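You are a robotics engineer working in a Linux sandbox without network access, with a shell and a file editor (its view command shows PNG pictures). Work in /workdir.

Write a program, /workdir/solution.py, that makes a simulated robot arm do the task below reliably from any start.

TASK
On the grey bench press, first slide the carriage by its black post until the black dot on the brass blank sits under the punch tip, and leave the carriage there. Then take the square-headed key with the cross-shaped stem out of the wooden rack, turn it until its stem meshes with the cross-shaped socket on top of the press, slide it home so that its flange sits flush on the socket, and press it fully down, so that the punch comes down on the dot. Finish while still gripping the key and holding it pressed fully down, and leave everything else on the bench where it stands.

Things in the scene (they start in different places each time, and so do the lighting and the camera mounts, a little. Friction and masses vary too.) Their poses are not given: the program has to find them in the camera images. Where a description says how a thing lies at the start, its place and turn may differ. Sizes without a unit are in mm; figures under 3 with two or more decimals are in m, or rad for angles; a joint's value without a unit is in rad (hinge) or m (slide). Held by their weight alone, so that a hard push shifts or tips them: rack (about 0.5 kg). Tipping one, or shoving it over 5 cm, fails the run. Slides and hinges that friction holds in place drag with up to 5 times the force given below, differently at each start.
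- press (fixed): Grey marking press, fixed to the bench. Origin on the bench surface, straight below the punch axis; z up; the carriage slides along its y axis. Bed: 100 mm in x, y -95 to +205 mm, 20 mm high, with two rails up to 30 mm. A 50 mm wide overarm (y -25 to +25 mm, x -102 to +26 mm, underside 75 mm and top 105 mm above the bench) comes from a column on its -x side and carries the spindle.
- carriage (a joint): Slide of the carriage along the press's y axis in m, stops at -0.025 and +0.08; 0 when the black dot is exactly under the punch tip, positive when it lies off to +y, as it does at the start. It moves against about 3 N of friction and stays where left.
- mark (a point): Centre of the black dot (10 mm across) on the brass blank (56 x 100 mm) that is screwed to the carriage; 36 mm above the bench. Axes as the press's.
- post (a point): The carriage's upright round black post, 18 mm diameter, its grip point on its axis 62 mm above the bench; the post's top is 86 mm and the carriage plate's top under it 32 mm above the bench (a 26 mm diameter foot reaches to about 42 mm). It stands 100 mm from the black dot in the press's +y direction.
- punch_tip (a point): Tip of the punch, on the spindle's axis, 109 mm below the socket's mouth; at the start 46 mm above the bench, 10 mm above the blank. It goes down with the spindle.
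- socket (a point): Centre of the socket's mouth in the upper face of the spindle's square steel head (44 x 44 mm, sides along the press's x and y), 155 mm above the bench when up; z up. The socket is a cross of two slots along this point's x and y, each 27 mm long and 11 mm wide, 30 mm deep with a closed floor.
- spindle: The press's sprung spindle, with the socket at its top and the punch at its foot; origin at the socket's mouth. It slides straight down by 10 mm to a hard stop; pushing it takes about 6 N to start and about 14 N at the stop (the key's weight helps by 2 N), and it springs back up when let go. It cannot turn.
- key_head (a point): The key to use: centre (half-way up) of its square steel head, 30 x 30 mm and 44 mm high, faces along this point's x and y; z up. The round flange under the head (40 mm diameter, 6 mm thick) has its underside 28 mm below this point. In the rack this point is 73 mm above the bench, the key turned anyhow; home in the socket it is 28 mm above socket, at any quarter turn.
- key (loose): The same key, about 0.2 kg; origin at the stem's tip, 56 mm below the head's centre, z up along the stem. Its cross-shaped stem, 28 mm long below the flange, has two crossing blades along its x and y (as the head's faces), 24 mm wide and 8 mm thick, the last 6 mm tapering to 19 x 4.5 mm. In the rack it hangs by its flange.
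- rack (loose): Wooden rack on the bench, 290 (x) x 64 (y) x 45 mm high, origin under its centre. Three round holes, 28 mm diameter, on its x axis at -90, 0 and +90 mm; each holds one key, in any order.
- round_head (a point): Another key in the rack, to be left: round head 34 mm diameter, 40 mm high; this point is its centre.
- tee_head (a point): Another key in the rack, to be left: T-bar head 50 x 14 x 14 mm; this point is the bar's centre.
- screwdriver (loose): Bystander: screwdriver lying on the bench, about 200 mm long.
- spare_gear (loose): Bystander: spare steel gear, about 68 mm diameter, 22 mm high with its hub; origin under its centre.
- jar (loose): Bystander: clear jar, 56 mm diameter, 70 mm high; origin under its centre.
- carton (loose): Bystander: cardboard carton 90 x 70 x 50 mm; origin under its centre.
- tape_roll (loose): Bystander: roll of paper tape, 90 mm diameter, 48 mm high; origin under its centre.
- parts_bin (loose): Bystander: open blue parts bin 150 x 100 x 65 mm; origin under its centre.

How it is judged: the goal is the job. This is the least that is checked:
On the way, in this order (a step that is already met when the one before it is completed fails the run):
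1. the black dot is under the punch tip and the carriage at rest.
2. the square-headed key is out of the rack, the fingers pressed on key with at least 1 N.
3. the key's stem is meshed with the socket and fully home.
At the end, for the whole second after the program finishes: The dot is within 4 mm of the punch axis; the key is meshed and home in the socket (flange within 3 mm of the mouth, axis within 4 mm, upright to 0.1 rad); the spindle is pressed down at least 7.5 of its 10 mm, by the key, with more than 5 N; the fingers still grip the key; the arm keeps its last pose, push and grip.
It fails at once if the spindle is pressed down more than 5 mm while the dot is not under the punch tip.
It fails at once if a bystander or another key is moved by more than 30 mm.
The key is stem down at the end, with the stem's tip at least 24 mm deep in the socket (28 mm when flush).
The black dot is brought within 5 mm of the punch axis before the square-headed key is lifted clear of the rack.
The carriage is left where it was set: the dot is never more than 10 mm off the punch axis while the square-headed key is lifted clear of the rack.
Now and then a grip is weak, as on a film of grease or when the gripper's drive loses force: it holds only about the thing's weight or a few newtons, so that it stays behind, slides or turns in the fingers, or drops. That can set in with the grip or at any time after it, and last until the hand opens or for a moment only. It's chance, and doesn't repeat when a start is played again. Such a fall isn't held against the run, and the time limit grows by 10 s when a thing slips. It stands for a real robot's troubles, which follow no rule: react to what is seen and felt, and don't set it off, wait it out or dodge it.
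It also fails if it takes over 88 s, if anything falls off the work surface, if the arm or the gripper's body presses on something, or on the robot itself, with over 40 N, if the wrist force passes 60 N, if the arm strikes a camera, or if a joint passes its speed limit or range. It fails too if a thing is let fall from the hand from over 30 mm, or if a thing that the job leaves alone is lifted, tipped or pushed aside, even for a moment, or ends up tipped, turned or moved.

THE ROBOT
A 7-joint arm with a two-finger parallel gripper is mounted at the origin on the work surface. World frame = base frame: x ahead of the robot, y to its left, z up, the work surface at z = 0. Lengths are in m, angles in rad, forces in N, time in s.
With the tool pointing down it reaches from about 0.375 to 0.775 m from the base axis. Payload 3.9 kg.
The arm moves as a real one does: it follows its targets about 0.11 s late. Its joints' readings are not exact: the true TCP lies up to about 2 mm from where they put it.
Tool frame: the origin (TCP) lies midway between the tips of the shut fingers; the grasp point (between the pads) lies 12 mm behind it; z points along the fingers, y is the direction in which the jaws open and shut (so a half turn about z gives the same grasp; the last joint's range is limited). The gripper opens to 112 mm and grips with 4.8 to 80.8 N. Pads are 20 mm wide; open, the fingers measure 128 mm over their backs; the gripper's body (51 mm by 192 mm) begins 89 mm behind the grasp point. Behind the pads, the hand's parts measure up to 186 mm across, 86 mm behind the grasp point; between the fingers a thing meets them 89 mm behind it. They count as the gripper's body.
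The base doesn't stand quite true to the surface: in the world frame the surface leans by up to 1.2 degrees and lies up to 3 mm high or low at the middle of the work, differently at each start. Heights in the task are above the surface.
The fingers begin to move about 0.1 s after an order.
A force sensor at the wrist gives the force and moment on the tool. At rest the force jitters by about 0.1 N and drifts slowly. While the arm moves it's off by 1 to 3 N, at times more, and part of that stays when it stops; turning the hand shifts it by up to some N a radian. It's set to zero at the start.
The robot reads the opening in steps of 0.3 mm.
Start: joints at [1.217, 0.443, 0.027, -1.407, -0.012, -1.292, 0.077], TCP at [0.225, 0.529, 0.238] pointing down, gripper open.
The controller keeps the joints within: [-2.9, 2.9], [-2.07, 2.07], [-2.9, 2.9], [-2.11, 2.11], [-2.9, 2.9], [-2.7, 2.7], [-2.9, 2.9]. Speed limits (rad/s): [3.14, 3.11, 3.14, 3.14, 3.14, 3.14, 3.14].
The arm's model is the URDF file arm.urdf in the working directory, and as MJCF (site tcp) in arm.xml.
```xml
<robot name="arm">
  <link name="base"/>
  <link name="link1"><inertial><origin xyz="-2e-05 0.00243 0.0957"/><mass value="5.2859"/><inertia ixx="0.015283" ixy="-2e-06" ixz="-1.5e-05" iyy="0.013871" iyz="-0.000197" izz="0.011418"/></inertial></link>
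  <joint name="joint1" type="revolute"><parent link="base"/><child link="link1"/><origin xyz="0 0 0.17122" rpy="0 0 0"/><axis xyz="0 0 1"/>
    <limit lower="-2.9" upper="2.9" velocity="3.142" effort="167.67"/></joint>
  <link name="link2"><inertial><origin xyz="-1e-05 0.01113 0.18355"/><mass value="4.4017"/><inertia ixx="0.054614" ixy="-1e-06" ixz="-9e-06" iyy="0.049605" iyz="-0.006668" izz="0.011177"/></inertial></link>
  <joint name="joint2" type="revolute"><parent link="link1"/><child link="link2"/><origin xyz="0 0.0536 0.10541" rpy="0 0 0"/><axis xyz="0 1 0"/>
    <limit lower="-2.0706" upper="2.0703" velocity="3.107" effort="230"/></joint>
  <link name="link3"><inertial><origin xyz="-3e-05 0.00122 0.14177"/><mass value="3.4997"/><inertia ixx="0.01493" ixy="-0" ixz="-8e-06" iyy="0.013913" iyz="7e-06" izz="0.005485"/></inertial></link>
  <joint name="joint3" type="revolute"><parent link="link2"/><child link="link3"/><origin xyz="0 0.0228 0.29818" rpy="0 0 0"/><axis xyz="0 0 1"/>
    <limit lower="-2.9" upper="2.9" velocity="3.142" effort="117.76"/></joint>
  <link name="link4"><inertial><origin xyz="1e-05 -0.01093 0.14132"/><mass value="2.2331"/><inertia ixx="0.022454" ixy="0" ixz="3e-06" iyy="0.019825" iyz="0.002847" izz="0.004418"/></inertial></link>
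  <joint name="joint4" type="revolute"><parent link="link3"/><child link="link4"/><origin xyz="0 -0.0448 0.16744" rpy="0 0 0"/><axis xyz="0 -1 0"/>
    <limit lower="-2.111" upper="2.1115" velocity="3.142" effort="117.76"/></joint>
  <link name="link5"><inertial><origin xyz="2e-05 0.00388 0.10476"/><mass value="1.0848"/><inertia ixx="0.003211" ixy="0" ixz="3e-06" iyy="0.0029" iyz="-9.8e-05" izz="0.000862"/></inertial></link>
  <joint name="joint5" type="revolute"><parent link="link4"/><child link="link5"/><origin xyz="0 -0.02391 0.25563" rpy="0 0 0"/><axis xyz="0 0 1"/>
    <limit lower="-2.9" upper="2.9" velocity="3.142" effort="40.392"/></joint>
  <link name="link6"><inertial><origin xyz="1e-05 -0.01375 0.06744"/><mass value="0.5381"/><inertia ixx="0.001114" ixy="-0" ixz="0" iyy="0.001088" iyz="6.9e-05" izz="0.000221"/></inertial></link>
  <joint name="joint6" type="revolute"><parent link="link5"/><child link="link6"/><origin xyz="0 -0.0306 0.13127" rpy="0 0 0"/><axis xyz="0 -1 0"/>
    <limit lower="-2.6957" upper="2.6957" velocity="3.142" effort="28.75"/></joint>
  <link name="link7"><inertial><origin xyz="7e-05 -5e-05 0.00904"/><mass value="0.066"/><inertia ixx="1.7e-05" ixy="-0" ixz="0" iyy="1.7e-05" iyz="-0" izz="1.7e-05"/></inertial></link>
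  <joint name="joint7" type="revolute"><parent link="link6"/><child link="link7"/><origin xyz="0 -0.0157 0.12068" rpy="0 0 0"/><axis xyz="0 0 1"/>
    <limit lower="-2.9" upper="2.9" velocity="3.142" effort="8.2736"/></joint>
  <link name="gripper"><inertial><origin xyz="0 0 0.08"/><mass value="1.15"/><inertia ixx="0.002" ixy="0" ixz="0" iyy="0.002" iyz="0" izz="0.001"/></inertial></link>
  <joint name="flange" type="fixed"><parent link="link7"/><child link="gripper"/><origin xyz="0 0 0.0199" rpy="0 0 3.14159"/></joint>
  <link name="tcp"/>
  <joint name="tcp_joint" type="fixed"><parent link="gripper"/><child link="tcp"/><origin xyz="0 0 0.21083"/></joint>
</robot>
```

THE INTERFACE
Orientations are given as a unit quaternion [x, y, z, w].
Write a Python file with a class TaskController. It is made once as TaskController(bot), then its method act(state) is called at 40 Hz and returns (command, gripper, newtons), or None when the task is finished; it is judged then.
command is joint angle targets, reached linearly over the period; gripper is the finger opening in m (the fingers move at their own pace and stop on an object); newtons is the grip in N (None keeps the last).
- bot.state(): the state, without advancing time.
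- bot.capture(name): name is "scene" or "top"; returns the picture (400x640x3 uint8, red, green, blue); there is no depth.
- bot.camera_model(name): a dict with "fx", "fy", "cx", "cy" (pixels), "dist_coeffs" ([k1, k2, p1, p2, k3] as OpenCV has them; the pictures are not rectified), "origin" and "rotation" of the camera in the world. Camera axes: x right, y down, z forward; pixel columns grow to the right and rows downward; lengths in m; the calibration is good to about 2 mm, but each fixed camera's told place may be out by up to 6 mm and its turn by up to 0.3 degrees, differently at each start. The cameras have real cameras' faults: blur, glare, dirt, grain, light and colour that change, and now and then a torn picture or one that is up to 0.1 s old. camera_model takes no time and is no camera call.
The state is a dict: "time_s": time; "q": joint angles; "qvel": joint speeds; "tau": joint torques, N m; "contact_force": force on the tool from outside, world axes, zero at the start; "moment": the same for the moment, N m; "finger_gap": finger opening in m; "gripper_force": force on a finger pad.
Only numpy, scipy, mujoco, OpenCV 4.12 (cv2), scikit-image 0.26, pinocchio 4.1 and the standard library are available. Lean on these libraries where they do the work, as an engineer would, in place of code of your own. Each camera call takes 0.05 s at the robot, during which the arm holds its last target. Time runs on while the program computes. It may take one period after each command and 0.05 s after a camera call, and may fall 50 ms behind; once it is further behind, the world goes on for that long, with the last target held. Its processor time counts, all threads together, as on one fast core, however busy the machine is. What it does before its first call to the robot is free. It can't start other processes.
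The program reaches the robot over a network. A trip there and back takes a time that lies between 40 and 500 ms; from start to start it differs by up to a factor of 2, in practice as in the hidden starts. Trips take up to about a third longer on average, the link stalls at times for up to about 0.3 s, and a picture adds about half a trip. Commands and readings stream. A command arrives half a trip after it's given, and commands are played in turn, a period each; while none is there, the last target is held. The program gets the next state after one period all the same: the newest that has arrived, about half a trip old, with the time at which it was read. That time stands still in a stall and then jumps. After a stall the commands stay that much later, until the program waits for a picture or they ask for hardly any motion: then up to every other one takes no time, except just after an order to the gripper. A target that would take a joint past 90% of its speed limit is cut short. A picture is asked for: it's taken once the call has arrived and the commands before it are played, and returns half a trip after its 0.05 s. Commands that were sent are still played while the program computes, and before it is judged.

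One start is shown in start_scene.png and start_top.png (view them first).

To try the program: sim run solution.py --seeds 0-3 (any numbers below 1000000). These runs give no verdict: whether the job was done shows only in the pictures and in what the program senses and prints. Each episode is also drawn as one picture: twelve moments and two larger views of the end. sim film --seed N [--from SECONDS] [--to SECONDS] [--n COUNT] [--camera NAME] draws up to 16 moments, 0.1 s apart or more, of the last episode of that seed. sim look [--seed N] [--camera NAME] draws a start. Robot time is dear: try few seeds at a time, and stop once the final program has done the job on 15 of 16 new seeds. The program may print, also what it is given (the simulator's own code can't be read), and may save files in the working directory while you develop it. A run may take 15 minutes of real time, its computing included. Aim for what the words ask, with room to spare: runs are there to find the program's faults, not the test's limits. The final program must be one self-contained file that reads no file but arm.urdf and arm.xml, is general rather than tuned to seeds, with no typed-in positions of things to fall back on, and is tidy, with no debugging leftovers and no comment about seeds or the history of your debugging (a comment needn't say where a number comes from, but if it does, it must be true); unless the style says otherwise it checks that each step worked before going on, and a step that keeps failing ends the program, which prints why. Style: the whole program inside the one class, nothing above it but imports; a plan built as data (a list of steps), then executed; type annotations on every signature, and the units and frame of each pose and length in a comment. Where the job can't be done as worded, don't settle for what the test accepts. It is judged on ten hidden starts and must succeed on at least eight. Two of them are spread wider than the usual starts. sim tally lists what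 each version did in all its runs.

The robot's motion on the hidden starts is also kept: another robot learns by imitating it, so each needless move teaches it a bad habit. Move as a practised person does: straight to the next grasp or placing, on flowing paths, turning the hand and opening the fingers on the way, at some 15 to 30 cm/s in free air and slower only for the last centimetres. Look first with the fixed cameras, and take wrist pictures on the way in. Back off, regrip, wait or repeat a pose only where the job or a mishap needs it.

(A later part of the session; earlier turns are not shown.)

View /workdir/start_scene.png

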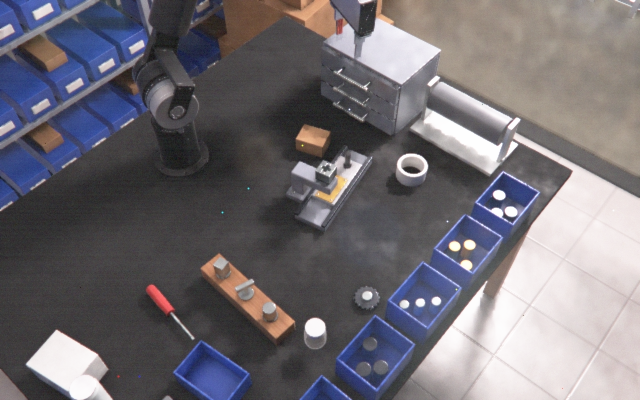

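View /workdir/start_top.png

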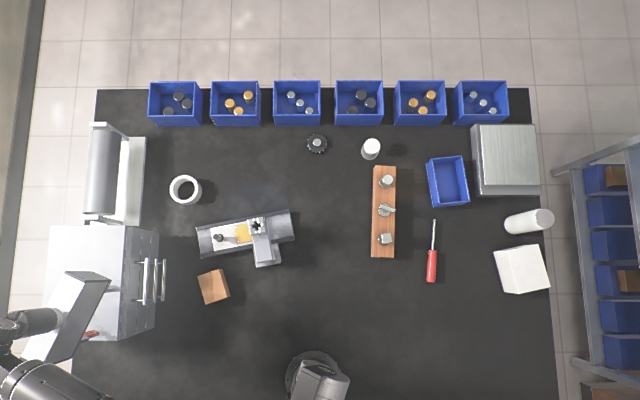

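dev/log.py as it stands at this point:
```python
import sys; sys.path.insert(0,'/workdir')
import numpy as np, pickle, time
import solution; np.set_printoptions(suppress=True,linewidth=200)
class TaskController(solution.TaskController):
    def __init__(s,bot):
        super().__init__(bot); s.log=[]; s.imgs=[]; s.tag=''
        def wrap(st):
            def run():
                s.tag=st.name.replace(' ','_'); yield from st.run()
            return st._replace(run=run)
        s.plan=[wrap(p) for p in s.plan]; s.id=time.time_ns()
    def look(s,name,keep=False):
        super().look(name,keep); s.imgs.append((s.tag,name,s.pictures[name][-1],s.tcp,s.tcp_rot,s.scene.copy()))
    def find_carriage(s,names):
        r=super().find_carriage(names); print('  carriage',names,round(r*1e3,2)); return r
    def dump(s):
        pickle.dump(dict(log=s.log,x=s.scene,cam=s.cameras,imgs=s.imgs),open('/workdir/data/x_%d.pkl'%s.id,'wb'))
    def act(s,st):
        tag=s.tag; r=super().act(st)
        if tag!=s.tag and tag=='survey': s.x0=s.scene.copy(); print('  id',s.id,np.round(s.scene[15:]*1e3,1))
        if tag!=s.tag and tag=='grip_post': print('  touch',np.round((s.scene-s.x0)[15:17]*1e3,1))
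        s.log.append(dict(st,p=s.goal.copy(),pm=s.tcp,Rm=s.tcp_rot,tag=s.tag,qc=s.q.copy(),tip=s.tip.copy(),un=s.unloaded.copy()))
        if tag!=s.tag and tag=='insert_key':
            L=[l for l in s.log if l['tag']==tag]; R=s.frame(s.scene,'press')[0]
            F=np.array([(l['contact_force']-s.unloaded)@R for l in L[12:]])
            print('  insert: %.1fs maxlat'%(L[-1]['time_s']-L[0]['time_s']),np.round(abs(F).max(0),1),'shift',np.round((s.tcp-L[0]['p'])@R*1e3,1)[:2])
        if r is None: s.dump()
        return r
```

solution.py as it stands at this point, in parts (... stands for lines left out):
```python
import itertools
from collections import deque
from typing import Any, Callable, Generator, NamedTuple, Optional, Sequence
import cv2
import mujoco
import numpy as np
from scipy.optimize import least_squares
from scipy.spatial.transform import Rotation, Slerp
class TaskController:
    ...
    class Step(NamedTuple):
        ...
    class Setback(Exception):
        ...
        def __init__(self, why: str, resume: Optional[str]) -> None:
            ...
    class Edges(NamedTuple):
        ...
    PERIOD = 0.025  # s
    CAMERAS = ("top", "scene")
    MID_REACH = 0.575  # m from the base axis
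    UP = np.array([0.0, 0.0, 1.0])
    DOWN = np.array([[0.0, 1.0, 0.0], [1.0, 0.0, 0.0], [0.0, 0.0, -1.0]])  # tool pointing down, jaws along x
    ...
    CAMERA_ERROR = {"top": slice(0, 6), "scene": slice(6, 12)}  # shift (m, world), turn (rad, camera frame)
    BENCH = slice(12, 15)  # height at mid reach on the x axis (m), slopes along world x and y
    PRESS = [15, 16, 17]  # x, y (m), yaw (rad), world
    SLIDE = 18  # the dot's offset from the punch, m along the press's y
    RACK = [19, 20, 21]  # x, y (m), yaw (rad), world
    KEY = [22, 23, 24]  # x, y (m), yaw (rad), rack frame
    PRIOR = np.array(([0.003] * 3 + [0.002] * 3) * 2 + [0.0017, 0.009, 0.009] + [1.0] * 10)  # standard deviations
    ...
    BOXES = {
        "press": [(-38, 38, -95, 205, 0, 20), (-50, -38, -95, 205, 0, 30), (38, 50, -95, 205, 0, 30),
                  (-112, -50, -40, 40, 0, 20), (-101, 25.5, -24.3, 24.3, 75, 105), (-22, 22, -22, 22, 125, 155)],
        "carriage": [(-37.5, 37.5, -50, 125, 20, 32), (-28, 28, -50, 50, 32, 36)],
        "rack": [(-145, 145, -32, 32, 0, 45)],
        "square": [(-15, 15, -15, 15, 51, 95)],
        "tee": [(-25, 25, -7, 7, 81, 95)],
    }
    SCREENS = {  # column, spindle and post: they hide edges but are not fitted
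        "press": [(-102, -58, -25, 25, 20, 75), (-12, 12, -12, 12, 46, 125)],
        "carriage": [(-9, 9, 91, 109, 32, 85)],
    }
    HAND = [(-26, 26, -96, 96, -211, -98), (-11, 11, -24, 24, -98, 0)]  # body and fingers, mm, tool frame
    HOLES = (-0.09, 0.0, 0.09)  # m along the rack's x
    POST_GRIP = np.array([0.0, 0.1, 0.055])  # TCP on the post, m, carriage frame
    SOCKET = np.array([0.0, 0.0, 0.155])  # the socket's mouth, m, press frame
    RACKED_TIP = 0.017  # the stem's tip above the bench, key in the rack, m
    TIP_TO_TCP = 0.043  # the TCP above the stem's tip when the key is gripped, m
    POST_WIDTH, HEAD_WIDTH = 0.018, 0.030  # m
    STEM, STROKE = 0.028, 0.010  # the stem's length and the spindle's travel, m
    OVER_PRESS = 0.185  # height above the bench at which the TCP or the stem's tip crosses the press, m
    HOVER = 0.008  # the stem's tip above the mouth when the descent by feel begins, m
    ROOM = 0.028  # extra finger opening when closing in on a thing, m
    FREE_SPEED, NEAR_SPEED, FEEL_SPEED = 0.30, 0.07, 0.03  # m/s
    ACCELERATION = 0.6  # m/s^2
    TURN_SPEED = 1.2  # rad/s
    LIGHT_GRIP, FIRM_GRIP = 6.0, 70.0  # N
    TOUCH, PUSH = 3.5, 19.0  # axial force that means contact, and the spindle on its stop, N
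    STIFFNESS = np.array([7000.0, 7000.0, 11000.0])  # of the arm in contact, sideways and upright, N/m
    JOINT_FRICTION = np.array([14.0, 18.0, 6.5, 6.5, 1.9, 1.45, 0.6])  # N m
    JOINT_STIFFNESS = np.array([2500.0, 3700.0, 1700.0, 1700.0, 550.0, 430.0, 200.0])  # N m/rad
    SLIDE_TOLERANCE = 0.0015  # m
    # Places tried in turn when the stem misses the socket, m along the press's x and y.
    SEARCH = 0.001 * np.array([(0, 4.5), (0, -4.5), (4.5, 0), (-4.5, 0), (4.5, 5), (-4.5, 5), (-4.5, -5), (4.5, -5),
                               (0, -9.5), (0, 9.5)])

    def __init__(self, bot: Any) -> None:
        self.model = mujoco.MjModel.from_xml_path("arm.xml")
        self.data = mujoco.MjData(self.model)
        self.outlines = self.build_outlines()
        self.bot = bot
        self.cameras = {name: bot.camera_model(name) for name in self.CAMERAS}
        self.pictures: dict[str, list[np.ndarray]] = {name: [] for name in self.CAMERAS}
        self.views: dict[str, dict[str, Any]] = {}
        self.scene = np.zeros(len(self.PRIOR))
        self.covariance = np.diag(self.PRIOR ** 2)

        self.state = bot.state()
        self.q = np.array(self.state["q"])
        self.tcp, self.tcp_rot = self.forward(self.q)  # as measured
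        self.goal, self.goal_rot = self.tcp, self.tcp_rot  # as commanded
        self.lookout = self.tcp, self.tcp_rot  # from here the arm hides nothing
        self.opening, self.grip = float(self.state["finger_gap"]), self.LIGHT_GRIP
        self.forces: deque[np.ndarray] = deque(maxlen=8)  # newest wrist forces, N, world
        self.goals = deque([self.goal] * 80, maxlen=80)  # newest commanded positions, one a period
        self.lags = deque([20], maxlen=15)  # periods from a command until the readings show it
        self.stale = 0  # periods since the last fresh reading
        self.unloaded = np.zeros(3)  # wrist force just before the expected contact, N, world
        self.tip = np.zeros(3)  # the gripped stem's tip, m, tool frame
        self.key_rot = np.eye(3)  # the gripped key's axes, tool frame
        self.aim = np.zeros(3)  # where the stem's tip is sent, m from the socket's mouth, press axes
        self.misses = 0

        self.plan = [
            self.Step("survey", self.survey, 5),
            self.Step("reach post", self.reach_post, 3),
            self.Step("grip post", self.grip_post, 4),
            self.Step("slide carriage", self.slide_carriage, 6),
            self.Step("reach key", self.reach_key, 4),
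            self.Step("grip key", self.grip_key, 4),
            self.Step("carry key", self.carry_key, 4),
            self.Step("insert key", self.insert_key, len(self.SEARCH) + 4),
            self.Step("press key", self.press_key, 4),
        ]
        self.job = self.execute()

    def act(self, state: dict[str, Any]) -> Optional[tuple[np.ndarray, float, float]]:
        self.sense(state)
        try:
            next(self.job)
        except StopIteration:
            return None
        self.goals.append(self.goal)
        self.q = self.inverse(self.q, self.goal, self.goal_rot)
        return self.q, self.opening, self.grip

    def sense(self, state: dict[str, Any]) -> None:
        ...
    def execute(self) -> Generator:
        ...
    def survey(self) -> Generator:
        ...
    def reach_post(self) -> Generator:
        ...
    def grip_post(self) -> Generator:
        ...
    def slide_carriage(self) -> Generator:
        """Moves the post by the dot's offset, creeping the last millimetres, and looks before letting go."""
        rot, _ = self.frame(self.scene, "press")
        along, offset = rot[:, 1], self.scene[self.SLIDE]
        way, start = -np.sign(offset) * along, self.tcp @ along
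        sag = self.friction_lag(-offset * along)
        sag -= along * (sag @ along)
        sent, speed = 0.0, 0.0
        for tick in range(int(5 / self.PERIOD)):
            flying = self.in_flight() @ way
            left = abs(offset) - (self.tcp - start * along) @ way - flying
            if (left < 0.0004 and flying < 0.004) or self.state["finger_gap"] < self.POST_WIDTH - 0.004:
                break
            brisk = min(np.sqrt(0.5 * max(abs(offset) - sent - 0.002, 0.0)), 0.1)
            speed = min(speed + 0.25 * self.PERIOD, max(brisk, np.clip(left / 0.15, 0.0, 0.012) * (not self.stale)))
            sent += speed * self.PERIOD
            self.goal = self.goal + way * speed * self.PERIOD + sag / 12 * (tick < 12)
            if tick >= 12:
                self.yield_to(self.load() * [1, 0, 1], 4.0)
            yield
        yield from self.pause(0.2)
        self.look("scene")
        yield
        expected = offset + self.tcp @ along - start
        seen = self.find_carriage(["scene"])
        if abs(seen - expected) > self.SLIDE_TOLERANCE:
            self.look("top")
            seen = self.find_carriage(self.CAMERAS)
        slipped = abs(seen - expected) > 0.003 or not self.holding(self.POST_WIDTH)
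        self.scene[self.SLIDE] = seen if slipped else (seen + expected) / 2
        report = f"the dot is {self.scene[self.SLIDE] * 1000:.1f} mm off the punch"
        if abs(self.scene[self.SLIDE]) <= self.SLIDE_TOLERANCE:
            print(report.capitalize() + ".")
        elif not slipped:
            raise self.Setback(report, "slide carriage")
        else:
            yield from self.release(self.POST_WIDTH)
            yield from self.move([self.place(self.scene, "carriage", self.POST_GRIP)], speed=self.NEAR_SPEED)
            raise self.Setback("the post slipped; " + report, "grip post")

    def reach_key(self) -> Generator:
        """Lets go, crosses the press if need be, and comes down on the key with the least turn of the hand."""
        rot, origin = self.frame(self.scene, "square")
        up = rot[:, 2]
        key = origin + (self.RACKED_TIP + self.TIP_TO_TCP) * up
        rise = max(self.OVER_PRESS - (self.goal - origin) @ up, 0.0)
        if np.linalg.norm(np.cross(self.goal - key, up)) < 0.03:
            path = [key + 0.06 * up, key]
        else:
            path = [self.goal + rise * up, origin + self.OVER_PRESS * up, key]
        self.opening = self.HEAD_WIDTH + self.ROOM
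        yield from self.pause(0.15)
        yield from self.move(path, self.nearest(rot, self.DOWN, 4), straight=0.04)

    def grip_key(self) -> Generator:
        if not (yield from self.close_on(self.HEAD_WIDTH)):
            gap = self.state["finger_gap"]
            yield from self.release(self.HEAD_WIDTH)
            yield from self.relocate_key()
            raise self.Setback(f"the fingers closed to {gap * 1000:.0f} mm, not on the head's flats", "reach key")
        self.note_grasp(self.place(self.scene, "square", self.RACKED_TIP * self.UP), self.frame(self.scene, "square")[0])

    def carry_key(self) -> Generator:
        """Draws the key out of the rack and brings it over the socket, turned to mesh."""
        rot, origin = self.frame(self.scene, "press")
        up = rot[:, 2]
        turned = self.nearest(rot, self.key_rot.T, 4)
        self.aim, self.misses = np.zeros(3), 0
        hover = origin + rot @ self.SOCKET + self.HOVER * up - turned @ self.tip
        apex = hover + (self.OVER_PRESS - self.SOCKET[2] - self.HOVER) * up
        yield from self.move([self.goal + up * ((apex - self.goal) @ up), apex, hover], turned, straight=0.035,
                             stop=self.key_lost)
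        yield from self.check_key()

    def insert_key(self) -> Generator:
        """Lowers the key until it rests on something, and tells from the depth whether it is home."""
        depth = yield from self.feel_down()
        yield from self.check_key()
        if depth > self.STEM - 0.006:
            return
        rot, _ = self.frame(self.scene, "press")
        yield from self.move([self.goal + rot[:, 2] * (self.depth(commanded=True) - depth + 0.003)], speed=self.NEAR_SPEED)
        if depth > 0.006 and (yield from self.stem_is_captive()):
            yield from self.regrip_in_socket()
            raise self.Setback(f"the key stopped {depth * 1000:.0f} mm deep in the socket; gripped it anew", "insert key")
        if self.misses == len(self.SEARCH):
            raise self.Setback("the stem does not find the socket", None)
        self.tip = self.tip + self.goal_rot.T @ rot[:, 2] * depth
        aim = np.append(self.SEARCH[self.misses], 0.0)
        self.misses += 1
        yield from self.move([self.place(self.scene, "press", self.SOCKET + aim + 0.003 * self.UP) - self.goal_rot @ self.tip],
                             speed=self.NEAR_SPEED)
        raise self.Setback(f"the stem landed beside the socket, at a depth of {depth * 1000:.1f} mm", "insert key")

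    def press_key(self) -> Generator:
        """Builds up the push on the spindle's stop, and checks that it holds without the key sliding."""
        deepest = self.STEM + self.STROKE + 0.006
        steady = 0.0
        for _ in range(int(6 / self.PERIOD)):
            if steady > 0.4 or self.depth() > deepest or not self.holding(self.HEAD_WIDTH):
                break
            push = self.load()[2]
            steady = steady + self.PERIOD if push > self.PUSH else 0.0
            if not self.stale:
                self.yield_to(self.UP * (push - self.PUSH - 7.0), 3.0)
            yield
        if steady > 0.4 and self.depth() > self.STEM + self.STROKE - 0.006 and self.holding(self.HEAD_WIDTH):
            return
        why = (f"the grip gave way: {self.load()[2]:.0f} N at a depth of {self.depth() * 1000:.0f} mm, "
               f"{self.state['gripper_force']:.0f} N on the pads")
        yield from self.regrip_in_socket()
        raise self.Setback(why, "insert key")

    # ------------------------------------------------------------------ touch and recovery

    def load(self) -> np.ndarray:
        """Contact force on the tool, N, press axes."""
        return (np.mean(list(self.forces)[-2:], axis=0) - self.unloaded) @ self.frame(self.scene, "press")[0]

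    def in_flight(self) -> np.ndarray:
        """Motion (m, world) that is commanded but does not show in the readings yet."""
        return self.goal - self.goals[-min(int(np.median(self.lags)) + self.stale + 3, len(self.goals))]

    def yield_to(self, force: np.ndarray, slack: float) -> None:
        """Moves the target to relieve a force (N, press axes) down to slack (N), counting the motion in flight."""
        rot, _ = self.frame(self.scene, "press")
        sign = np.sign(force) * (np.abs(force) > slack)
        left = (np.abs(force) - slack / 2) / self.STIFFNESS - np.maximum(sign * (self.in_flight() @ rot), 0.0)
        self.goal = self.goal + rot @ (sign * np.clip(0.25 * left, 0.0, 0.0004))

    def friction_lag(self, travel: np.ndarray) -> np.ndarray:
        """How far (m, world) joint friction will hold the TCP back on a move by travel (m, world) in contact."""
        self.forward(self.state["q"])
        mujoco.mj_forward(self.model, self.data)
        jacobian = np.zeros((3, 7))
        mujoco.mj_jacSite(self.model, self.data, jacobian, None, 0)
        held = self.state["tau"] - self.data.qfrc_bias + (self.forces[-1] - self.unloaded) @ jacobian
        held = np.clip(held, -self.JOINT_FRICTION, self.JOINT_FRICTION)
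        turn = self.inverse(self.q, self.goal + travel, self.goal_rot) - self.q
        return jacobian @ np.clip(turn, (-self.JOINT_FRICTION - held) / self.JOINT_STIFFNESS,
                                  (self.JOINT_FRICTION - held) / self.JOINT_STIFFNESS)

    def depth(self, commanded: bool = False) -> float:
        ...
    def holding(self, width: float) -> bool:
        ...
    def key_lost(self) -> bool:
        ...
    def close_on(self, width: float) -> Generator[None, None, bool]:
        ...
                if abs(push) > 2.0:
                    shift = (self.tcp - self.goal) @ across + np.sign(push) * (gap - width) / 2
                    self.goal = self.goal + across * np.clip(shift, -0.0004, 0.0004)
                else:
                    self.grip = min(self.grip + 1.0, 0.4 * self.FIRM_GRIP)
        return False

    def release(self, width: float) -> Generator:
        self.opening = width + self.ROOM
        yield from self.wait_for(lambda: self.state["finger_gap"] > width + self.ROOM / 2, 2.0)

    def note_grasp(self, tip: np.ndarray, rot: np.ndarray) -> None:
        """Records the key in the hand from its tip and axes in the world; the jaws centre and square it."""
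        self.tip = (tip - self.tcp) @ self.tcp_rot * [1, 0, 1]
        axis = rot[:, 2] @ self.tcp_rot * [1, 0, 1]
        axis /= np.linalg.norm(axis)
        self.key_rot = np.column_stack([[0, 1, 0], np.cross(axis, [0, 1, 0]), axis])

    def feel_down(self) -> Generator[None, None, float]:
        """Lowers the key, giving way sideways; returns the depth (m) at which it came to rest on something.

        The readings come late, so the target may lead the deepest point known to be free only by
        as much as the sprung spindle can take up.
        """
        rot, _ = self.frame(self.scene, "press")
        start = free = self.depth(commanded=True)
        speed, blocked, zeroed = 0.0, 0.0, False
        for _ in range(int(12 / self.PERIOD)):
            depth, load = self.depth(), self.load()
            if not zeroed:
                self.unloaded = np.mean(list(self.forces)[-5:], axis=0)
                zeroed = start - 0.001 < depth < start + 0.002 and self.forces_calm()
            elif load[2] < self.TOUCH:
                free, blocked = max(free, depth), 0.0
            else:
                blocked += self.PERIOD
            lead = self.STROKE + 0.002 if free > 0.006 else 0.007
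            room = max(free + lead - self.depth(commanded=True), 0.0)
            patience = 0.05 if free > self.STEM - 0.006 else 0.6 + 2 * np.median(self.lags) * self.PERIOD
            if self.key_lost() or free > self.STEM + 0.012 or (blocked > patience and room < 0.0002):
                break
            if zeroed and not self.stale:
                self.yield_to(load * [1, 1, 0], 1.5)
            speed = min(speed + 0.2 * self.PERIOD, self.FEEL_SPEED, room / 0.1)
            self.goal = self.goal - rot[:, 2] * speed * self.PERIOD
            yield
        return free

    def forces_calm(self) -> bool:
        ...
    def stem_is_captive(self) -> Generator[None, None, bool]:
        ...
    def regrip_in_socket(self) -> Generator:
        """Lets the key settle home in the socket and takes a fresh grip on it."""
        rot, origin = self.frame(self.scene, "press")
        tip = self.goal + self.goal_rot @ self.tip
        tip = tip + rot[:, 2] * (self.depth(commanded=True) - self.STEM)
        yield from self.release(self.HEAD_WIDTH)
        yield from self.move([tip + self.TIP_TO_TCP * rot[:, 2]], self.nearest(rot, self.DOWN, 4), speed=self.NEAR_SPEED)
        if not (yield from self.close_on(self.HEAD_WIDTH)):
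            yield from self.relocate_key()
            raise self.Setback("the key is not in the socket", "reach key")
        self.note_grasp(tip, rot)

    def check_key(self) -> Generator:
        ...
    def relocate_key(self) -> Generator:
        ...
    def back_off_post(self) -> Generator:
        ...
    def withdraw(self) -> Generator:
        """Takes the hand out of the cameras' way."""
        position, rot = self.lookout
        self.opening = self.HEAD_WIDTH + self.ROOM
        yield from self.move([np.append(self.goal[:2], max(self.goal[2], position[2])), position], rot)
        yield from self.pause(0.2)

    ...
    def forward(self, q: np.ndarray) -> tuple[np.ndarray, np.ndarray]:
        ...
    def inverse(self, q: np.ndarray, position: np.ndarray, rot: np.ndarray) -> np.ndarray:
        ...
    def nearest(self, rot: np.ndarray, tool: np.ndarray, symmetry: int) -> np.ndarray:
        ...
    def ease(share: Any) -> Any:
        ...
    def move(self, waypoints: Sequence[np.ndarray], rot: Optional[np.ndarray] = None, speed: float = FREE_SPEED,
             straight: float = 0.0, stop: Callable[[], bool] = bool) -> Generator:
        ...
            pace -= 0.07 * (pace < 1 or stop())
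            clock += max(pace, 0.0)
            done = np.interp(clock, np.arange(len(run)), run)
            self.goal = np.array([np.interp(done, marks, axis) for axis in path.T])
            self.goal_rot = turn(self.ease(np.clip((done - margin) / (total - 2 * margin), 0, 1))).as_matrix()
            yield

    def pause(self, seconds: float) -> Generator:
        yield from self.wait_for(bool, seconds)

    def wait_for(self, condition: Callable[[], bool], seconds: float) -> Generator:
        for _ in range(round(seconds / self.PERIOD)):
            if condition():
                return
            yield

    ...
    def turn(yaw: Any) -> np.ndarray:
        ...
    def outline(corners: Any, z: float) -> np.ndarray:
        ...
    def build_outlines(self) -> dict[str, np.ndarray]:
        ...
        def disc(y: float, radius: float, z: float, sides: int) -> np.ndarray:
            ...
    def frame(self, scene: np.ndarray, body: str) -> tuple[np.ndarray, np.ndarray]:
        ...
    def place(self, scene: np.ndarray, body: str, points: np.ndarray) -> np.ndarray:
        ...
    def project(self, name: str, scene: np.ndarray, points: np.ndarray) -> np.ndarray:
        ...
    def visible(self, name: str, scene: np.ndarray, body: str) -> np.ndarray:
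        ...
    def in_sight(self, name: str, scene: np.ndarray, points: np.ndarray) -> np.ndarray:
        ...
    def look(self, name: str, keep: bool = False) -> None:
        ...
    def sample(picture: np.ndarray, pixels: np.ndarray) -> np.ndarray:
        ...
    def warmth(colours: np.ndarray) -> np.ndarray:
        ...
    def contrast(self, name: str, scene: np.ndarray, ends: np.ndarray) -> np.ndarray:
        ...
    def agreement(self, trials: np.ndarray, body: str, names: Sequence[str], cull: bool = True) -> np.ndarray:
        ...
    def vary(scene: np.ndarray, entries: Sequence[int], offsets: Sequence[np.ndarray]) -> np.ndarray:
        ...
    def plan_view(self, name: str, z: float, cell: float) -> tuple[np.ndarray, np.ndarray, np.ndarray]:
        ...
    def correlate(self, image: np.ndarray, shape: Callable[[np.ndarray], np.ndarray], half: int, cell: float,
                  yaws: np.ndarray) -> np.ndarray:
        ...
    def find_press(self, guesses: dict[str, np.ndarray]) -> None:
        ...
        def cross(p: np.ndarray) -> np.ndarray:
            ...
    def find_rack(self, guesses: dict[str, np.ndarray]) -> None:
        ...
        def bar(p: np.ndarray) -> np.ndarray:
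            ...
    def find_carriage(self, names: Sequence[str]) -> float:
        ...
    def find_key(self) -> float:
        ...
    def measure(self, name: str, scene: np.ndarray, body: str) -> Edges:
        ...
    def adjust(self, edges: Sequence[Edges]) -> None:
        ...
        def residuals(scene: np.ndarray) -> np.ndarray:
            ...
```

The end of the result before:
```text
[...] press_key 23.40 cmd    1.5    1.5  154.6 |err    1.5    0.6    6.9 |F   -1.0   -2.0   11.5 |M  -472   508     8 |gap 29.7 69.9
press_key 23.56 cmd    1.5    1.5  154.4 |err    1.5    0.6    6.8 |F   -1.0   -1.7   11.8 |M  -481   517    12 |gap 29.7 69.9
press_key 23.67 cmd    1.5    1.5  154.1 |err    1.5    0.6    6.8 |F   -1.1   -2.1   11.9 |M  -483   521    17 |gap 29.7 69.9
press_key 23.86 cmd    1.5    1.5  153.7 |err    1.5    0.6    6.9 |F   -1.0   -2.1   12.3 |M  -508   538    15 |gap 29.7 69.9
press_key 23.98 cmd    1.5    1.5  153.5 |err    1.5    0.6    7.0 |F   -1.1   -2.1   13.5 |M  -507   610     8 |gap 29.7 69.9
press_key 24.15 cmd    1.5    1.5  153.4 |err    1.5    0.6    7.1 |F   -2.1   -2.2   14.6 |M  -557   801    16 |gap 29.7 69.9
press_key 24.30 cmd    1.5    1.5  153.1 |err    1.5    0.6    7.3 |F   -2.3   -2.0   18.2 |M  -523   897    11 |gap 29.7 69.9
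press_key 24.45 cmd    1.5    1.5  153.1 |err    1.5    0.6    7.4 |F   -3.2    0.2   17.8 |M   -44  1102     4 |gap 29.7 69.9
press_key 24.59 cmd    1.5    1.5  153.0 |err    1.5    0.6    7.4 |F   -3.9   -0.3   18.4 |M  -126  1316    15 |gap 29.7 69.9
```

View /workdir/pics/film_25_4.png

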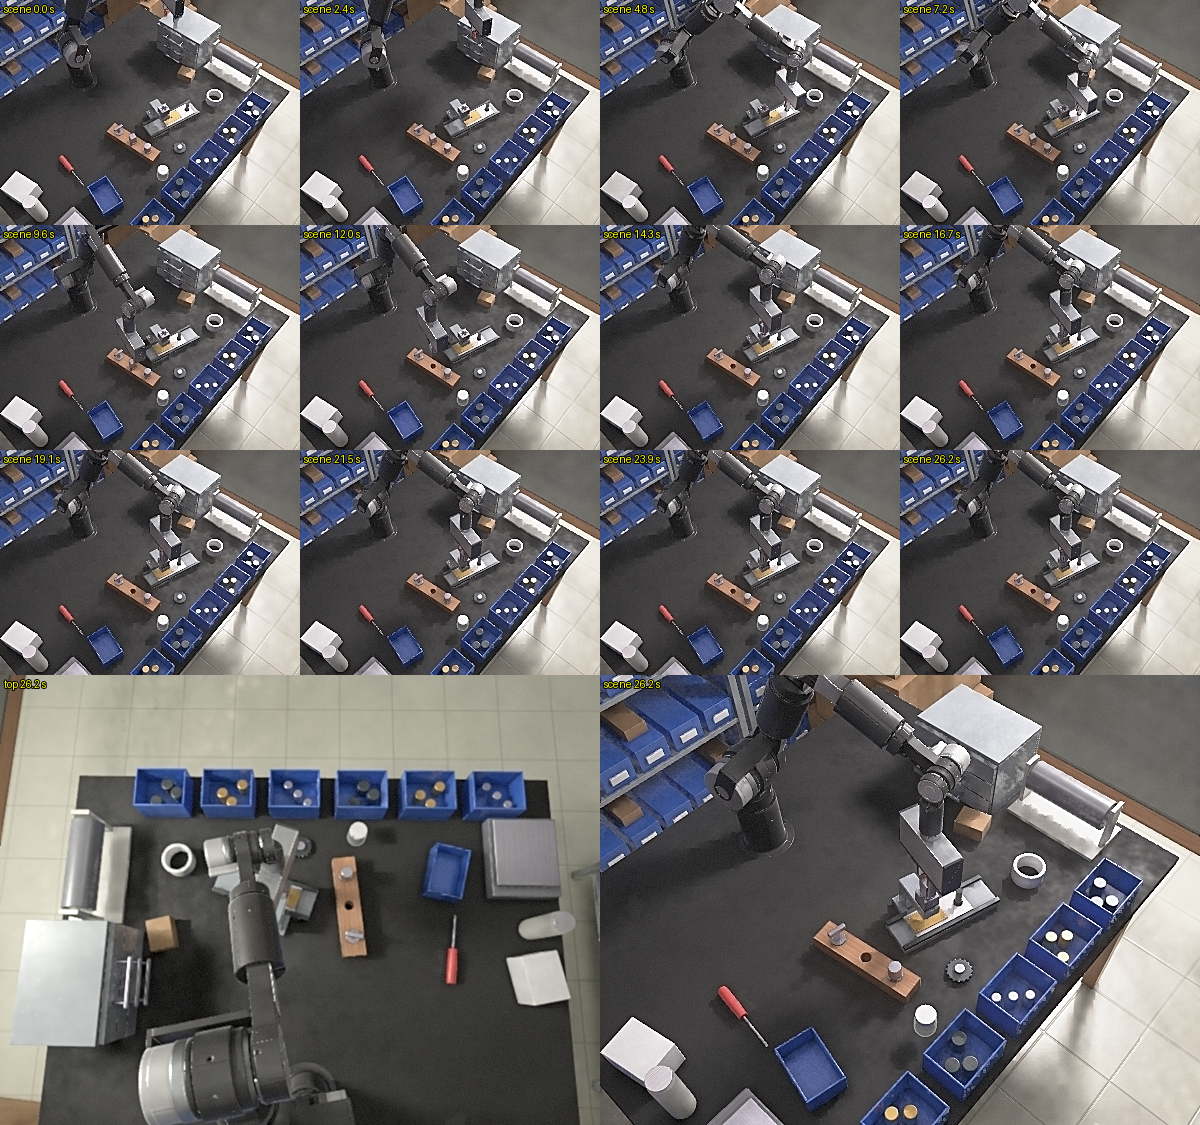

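```bash
cd /workdir; python - <<'E'
s=open('solution.py').read()
def rep(a,b,n=1):
    global s
    assert s.count(a)>=1,a
    s=s.replace(a,b)
rep('''        sag = self.friction_lag(-offset * along)
        sag -= along * (sag @ along)
        sent, speed = 0.0, 0.0
''','''        preload = self.friction_lag(-offset * along)
        sent, speed = (self.forward(self.q + preload)[0] - self.goal) @ way, 0.0
''')
rep('''            if (left < 0.0004 and flying < 0.004) or''','''            if (left < 0.0002 and flying < 0.005 and tick >= 10) or''')
rep('''            self.goal = self.goal + way * speed * self.PERIOD + sag / 12 * (tick < 12)
            if tick >= 12:
                self.yield_to(self.load() * [1, 0, 1], 4.0)
''','''            self.goal = self.goal + way * speed * self.PERIOD
            self.preload = self.preload + preload / 6 * (tick < 6)
            if tick > self.lag() and not self.stale:
                self.yield_to(self.load() * [1, 0, 1], 10.0)
''')
rep("np.clip(left / 0.15, 0.0, 0.012)","np.clip(left / 0.06, 0.0, 0.014)")
rep('''        return self.q, self.opening, self.grip
''','''        if self.opening > 0 or self.state["finger_gap"] > self.POST_WIDTH + 0.005:
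            self.preload = 0.9 * self.preload  # out of contact the arm's own controller takes over
        return self.q + self.preload, self.opening, self.grip
''')
rep('''        self.tcp, self.tcp_rot = self.forward(self.q)  # as measured
''','''        self.preload = np.zeros(7)  # added to the joint targets against friction, rad
        self.tcp, self.tcp_rot = self.forward(self.q)  # as measured
''')
rep('''"""How far (m, world) joint friction will hold the TCP back on a move by travel (m, world) in contact."""''','''"""How far (rad) friction will hold each joint back on a move of the TCP by travel (m, world)."""''')
rep('''        return jacobian @ np.clip(turn, (-self.JOINT_FRICTION - held) / self.JOINT_STIFFNESS,
                                  (self.JOINT_FRICTION - held) / self.JOINT_STIFFNESS)''','''        return np.clip(turn, (-self.JOINT_FRICTION - held) / self.JOINT_STIFFNESS,
                       (self.JOINT_FRICTION - held) / self.JOINT_STIFFNESS)''')
rep('''    def in_flight(self)''','''    def lag(self) -> int:
        """Periods from a command until the readings show its effect."""
        return int(np.median(self.lags)) + self.stale + 1

    def in_flight(self)''')
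rep("min(int(np.median(self.lags)) + self.stale + 3, len(self.goals))","min(self.lag(), len(self.goals))")
rep("0.6 + 2 * np.median(self.lags) * self.PERIOD","0.6 + 2 * self.lag() * self.PERIOD")
rep("np.clip(0.25 * left, 0.0, 0.0004)","np.clip(0.15 * left, 0.0, 0.0003)")
rep('''        self.opening = self.HEAD_WIDTH + self.ROOM
        yield from self.pause(0.15)
''','''        self.opening = self.HEAD_WIDTH + self.ROOM
        yield from self.relax()
''')
rep('''        up = rot[:, 2]
        key = origin + (self.RACKED_TIP + self.TIP_TO_TCP) * up
''','''        up = rot[:, 2]
        key = origin + (self.RACKED_TIP + self.TIP_TO_TCP) * up
''')
a=s.index("        rise = max(self.OVER_PRESS"); b=s.index("    def grip_key")
s=s[:a]+'''        yield from self.let_go(self.HEAD_WIDTH)
        rise = max(self.OVER_PRESS - (self.goal - origin) @ up, 0.0)
        yield from self.move([self.goal + rise * up, origin + self.OVER_PRESS * up, key],
                             self.nearest(rot, self.DOWN, 4), straight=0.04)

'''+s[b:]
a=s.index("    def release(self"); b=s.index("    def note_grasp")
s=s[:a]+'''    def let_go(self, width: float) -> Generator:
        """Opens the fingers wide enough for a thing of this width (m), and stops leaning on what they held."""
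        was_shut, self.opening = self.opening == 0, width + self.ROOM
        if was_shut:
            for goal in np.linspace(self.goal, self.tcp, 9)[1:]:
                self.goal = goal
                yield

'''+s[b:]
s=s.replace("self.release(","self.let_go(")
rep('''        yield from self.move([self.goal + up * ((apex''','''        self.preload = self.friction_lag(self.STEM * up)
        yield from self.move([self.goal + up * ((apex''')
rep('''        depth = yield from self.feel_down()
''','''        depth = self.seat = yield from self.feel_down()
''')
rep('''        self.aim = np.zeros(3)  # where the stem's tip is sent, m from the socket's mouth, press axes
''','''        self.seat = 0.0  # the depth at which the key last came to rest, m
''')
rep("self.aim, self.misses = np.zeros(3), 0","self.misses = 0")
a=s.index("        deepest = self.STEM"); b=s.index("        why = (f\"the grip gave way")
s=s[:a]+'''        up = self.frame(self.scene, "press")[0][:, 2]
        stop, steady = self.seat + self.STROKE, 0.0
        for _ in range(int(6 / self.PERIOD)):
            push, depth = self.load()[2], self.depth()
            steady = steady + self.PERIOD if push > self.PUSH else 0.0
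            if steady > 0.3 or depth > stop + 0.004 or not self.holding(self.HEAD_WIDTH):
                break
            if push < self.PUSH + 2 and not self.stale:
                left = max(stop - depth, 0.0) * (push < self.PUSH) + (self.PUSH + 4 - max(push, 14.0)) / self.STIFFNESS[2]
                self.goal = self.goal - up * np.clip(0.3 * (left + self.in_flight() @ up), 0.0, 0.008 * self.PERIOD)
            yield
        if steady > 0.3 and self.holding(self.HEAD_WIDTH):
            return
'''+s[b:]
rep('''        tip = tip + rot[:, 2] * (self.depth(commanded=True) - self.STEM)
''','''        tip = tip + rot[:, 2] * (self.depth(commanded=True) - self.STEM)
        if self.load()[2] > self.TOUCH:
            yield from self.move([self.goal + rot[:, 2] * (self.STROKE + 0.002)], speed=self.NEAR_SPEED)
            yield from self.pause(self.lag() * self.PERIOD + 0.1)
''')
rep("SLIDE_TOLERANCE = 0.0015","SLIDE_TOLERANCE = 0.0018")
rep('''        if abs(seen - expected) > self.SLIDE_TOLERANCE:''','''        if abs(seen - expected) > 0.0025:''')
rep('''    def pause(self, seconds: float) -> Generator:
        yield from self.wait_for(bool, seconds)

    def wait_for(self, condition: Callable[[], bool], seconds: float) -> Generator:
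        for _ in range(round(seconds / self.PERIOD)):
            if condition():
                return
            yield
''','''    def pause(self, seconds: float) -> Generator:
        for _ in range(round(seconds / self.PERIOD)):
            yield
''')
open('solution.py','w').write(s)
s=open('dev/log.py').read()
s=s.replace("        if r is None: s.dump()","""        if r is None:
            R=s.frame(s.scene,'press')[0]; out=[]
            for t in dict.fromkeys(l['tag'] for l in s.log):
                L=[l for l in s.log if l['tag']==t]; out.append('%s %.1fs %.0fN'%(t,len(L)/40,max(np.linalg.norm(l['contact_force']) for l in L)))
            print('  '+' | '.join(out),'lag',s.lag())
            s.look('top');s.look('scene'); x=s.scene.copy(); d=[]
            for n in s.CAMERAS:
                tr=s.vary(x,s.RACK,np.outer([.0005,.0005,.003],range(-8,9))); d.append(np.round((tr[s.agreement(tr,'rack',[n]).argmax()]-x)[s.RACK]*1e3,1))
            print('  rack moved',d,'carriage',round(solution.TaskController.find_carriage(s,s.CAMERAS)*1e3,1)); s.dump()""")
open('dev/log.py','w').write(s)
E
sim run dev/log.py --seeds 5-10 | grep -v drawn
```

```text
seed 5: ran (19.19 s, 0.5 s of it while the program computed)
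  peaks (forces smoothed over 0.04 s; joint_speed as a share of its limit): {'wrist_N': 18.29, 'joint_speed': 0.23}
  printed:
      carriage ('top', 'scene') 26.75
      id 1799217526879595301 [ 622.   144.1 -153.9   26.5  487.2 -118.8 -135.    89.3    1.3 -357.2]
      touch [ 0.2 -0. ]
      carriage ['scene'] 0.5
    The dot is 0.3 mm off the punch.
      insert: 2.4s maxlat [ 1.7  2.4 10.1] shift [0.4 0.4]
    Done: the stem's tip is 37.2 mm below the raised socket's mouth, pressed with 21 N.
      survey 0.0s 0N | reach_post 3.0s 3N | grip_post 0.7s 9N | slide_carriage 1.7s 17N | reach_key 3.3s 13N | grip_key 0.8s 2N | carry_key 2.5s 4N | insert_key 2.4s 8N | press_key 1.3s 19N lag 16
      rack moved [array([ 0.,  0., -3.]), array([0., 0., 0.])] carriage 1.3
seed 6: ran (19.91 s, 0.43 s of it while the program computed)
  peaks (forces smoothed over 0.04 s; joint_speed as a share of its limit): {'wrist_N': 17.7, 'joint_speed': 0.28}
  printed:
      carriage ('top', 'scene') 69.5
      id 1799217526978081898 [483.1 147.4 -84.7  69.6 604.1 -90.7  57.8 -89.3   0.7  62. ]
      touch [ 1.9 -0.1]
      carriage ['scene'] 0.0
    The dot is 0.2 mm off the punch.
      insert: 3.1s maxlat [ 0.9  2.2 10.2] shift [0.3 0.6]
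    Done: the stem's tip is 37.2 mm below the raised socket's mouth, pressed with 20 N.
      survey 0.0s 0N | reach_post 2.5s 2N | grip_post 0.8s 15N | slide_carriage 1.9s 16N | reach_key 3.2s 13N | grip_key 0.9s 2N | carry_key 2.4s 4N | insert_key 3.1s 8N | press_key 1.3s 18N lag 22
      rack moved [array([-0.5,  0. ,  3. ]), array([-0.5,  0.5,  3. ])] carriage 1.0
seed 7: ran (27.62 s, 0.5 s of it while the program computed)
  peaks (forces smoothed over 0.04 s; joint_speed as a share of its limit): {'wrist_N': 20.9, 'joint_speed': 0.26}
  printed:
      carriage ('top', 'scene') 38.25
      id 1799217527042815144 [ 622.9   81.7 -192.7   38.3  514.8 -302.3   87.5  -89.7   -0.2   25.2]
      touch [ 3.3 -0.6]
      carriage ['scene'] 1.25
    The dot is 1.1 mm off the punch.
      insert: 2.5s maxlat [1.  0.8 5. ] shift [0.1 0.9]
    22.1 s, press key: the grip gave way: 9 N at a depth of 39 mm, 26 N on the pads
      insert: 7.7s maxlat [1.3 3.3 6.4] shift [1.3 0.4]
    Done: the stem's tip is 38.1 mm below the raised socket's mouth, pressed with 21 N.
      survey 0.0s 0N | reach_post 3.0s 3N | grip_post 0.9s 15N | slide_carriage 1.8s 14N | reach_key 3.9s 13N | grip_key 0.8s 2N | carry_key 3.0s 4N | insert_key 3.1s 6N | press_key 7.2s 21N lag 19
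      rack moved [array([ 0. , -0.5,  3. ]), array([1., 0., 0.])] carriage 2.3
seed 8: ran (19.93 s, 0.51 s of it while the program computed)
  peaks (forces smoothed over 0.04 s; joint_speed as a share of its limit): {'wrist_N': 29.54, 'joint_speed': 0.35}
  printed:
      carriage ('top', 'scene') 64.25
      id 1799217526963119665 [ 560.5   19.1  197.3   63.2  537.9 -174.9 -118.2    0.5    0.5 -387.4]
      touch [-1.9 -0.4]
      carriage ['scene'] 1.5
    The dot is 1.4 mm off the punch.
      insert: 2.6s maxlat [1.5 0.7 9.6] shift [0.5 0.1]
    Done: the stem's tip is 36.9 mm below the raised socket's mouth, pressed with 20 N.
      survey 0.0s 0N | reach_post 2.8s 5N | grip_post 1.0s 18N | slide_carriage 2.1s 31N | reach_key 3.0s 13N | grip_key 0.8s 2N | carry_key 2.2s 5N | insert_key 2.6s 7N | press_key 1.8s 17N lag 21
      rack moved [array([ 0., -1.,  3.]), array([-0.5,  0.5, -3. ])] carriage 2.5
seed 9: ran (19.39 s, 0.44 s of it while the program computed)
  peaks (forces smoothed over 0.04 s; joint_speed as a share of its limit): {'wrist_N': 19.68, 'joint_speed': 0.39}
  printed:
      carriage ('top', 'scene') 56.75
      id 1799217630926662646 [ 506.5  119.7  191.5   57.1  612.8 -141.2 -142.8  -89.3    0.1   34.7]
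      touch [-3.5 -0.7]
      carriage ['scene'] 1.75
    The dot is 1.1 mm off the punch.
      insert: 2.5s maxlat [1.7 0.8 9.6] shift [0.4 0.9]
    Done: the stem's tip is 38.0 mm below the raised socket's mouth, pressed with 20 N.
      survey 0.0s 0N | reach_post 2.5s 3N | grip_post 1.4s 17N | slide_carriage 1.8s 21N | reach_key 3.2s 10N | grip_key 0.8s 2N | carry_key 2.4s 5N | insert_key 2.6s 7N | press_key 1.2s 18N lag 18
      rack moved [array([-0.5,  0. ,  0. ]), array([-0.5,  0.5,  3. ])] carriage 1.3
seed 10: ran (20.04 s, 0.33 s of it while the program computed)
  peaks (forces smoothed over 0.04 s; joint_speed as a share of its limit): {'wrist_N': 23.28, 'joint_speed': 0.39}
  printed:
      carriage ('top', 'scene') 47.5
      id 1799217631177267396 [ 598.    46.9 -248.    47.9  580.  -209.3  -22.2   89.5    0.5  457.3]
      touch [-0.4  0.1]
      carriage ['scene'] -1.0
    The dot is -0.8 mm off the punch.
      insert: 2.2s maxlat [1.4 0.7 9.3] shift [0.3 0.3]
    Done: the stem's tip is 34.8 mm below the raised socket's mouth, pressed with 21 N.
      survey 0.0s 0N | reach_post 3.0s 2N | grip_post 0.8s 18N | slide_carriage 2.0s 25N | reach_key 3.2s 15N | grip_key 0.7s 3N | carry_key 2.5s 5N | insert_key 2.3s 7N | press_key 2.2s 22N lag 16
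      rack moved [array([ 0. , -0.5,  0. ]), array([1., 0., 3.])] carriage 1.0
6 run
```

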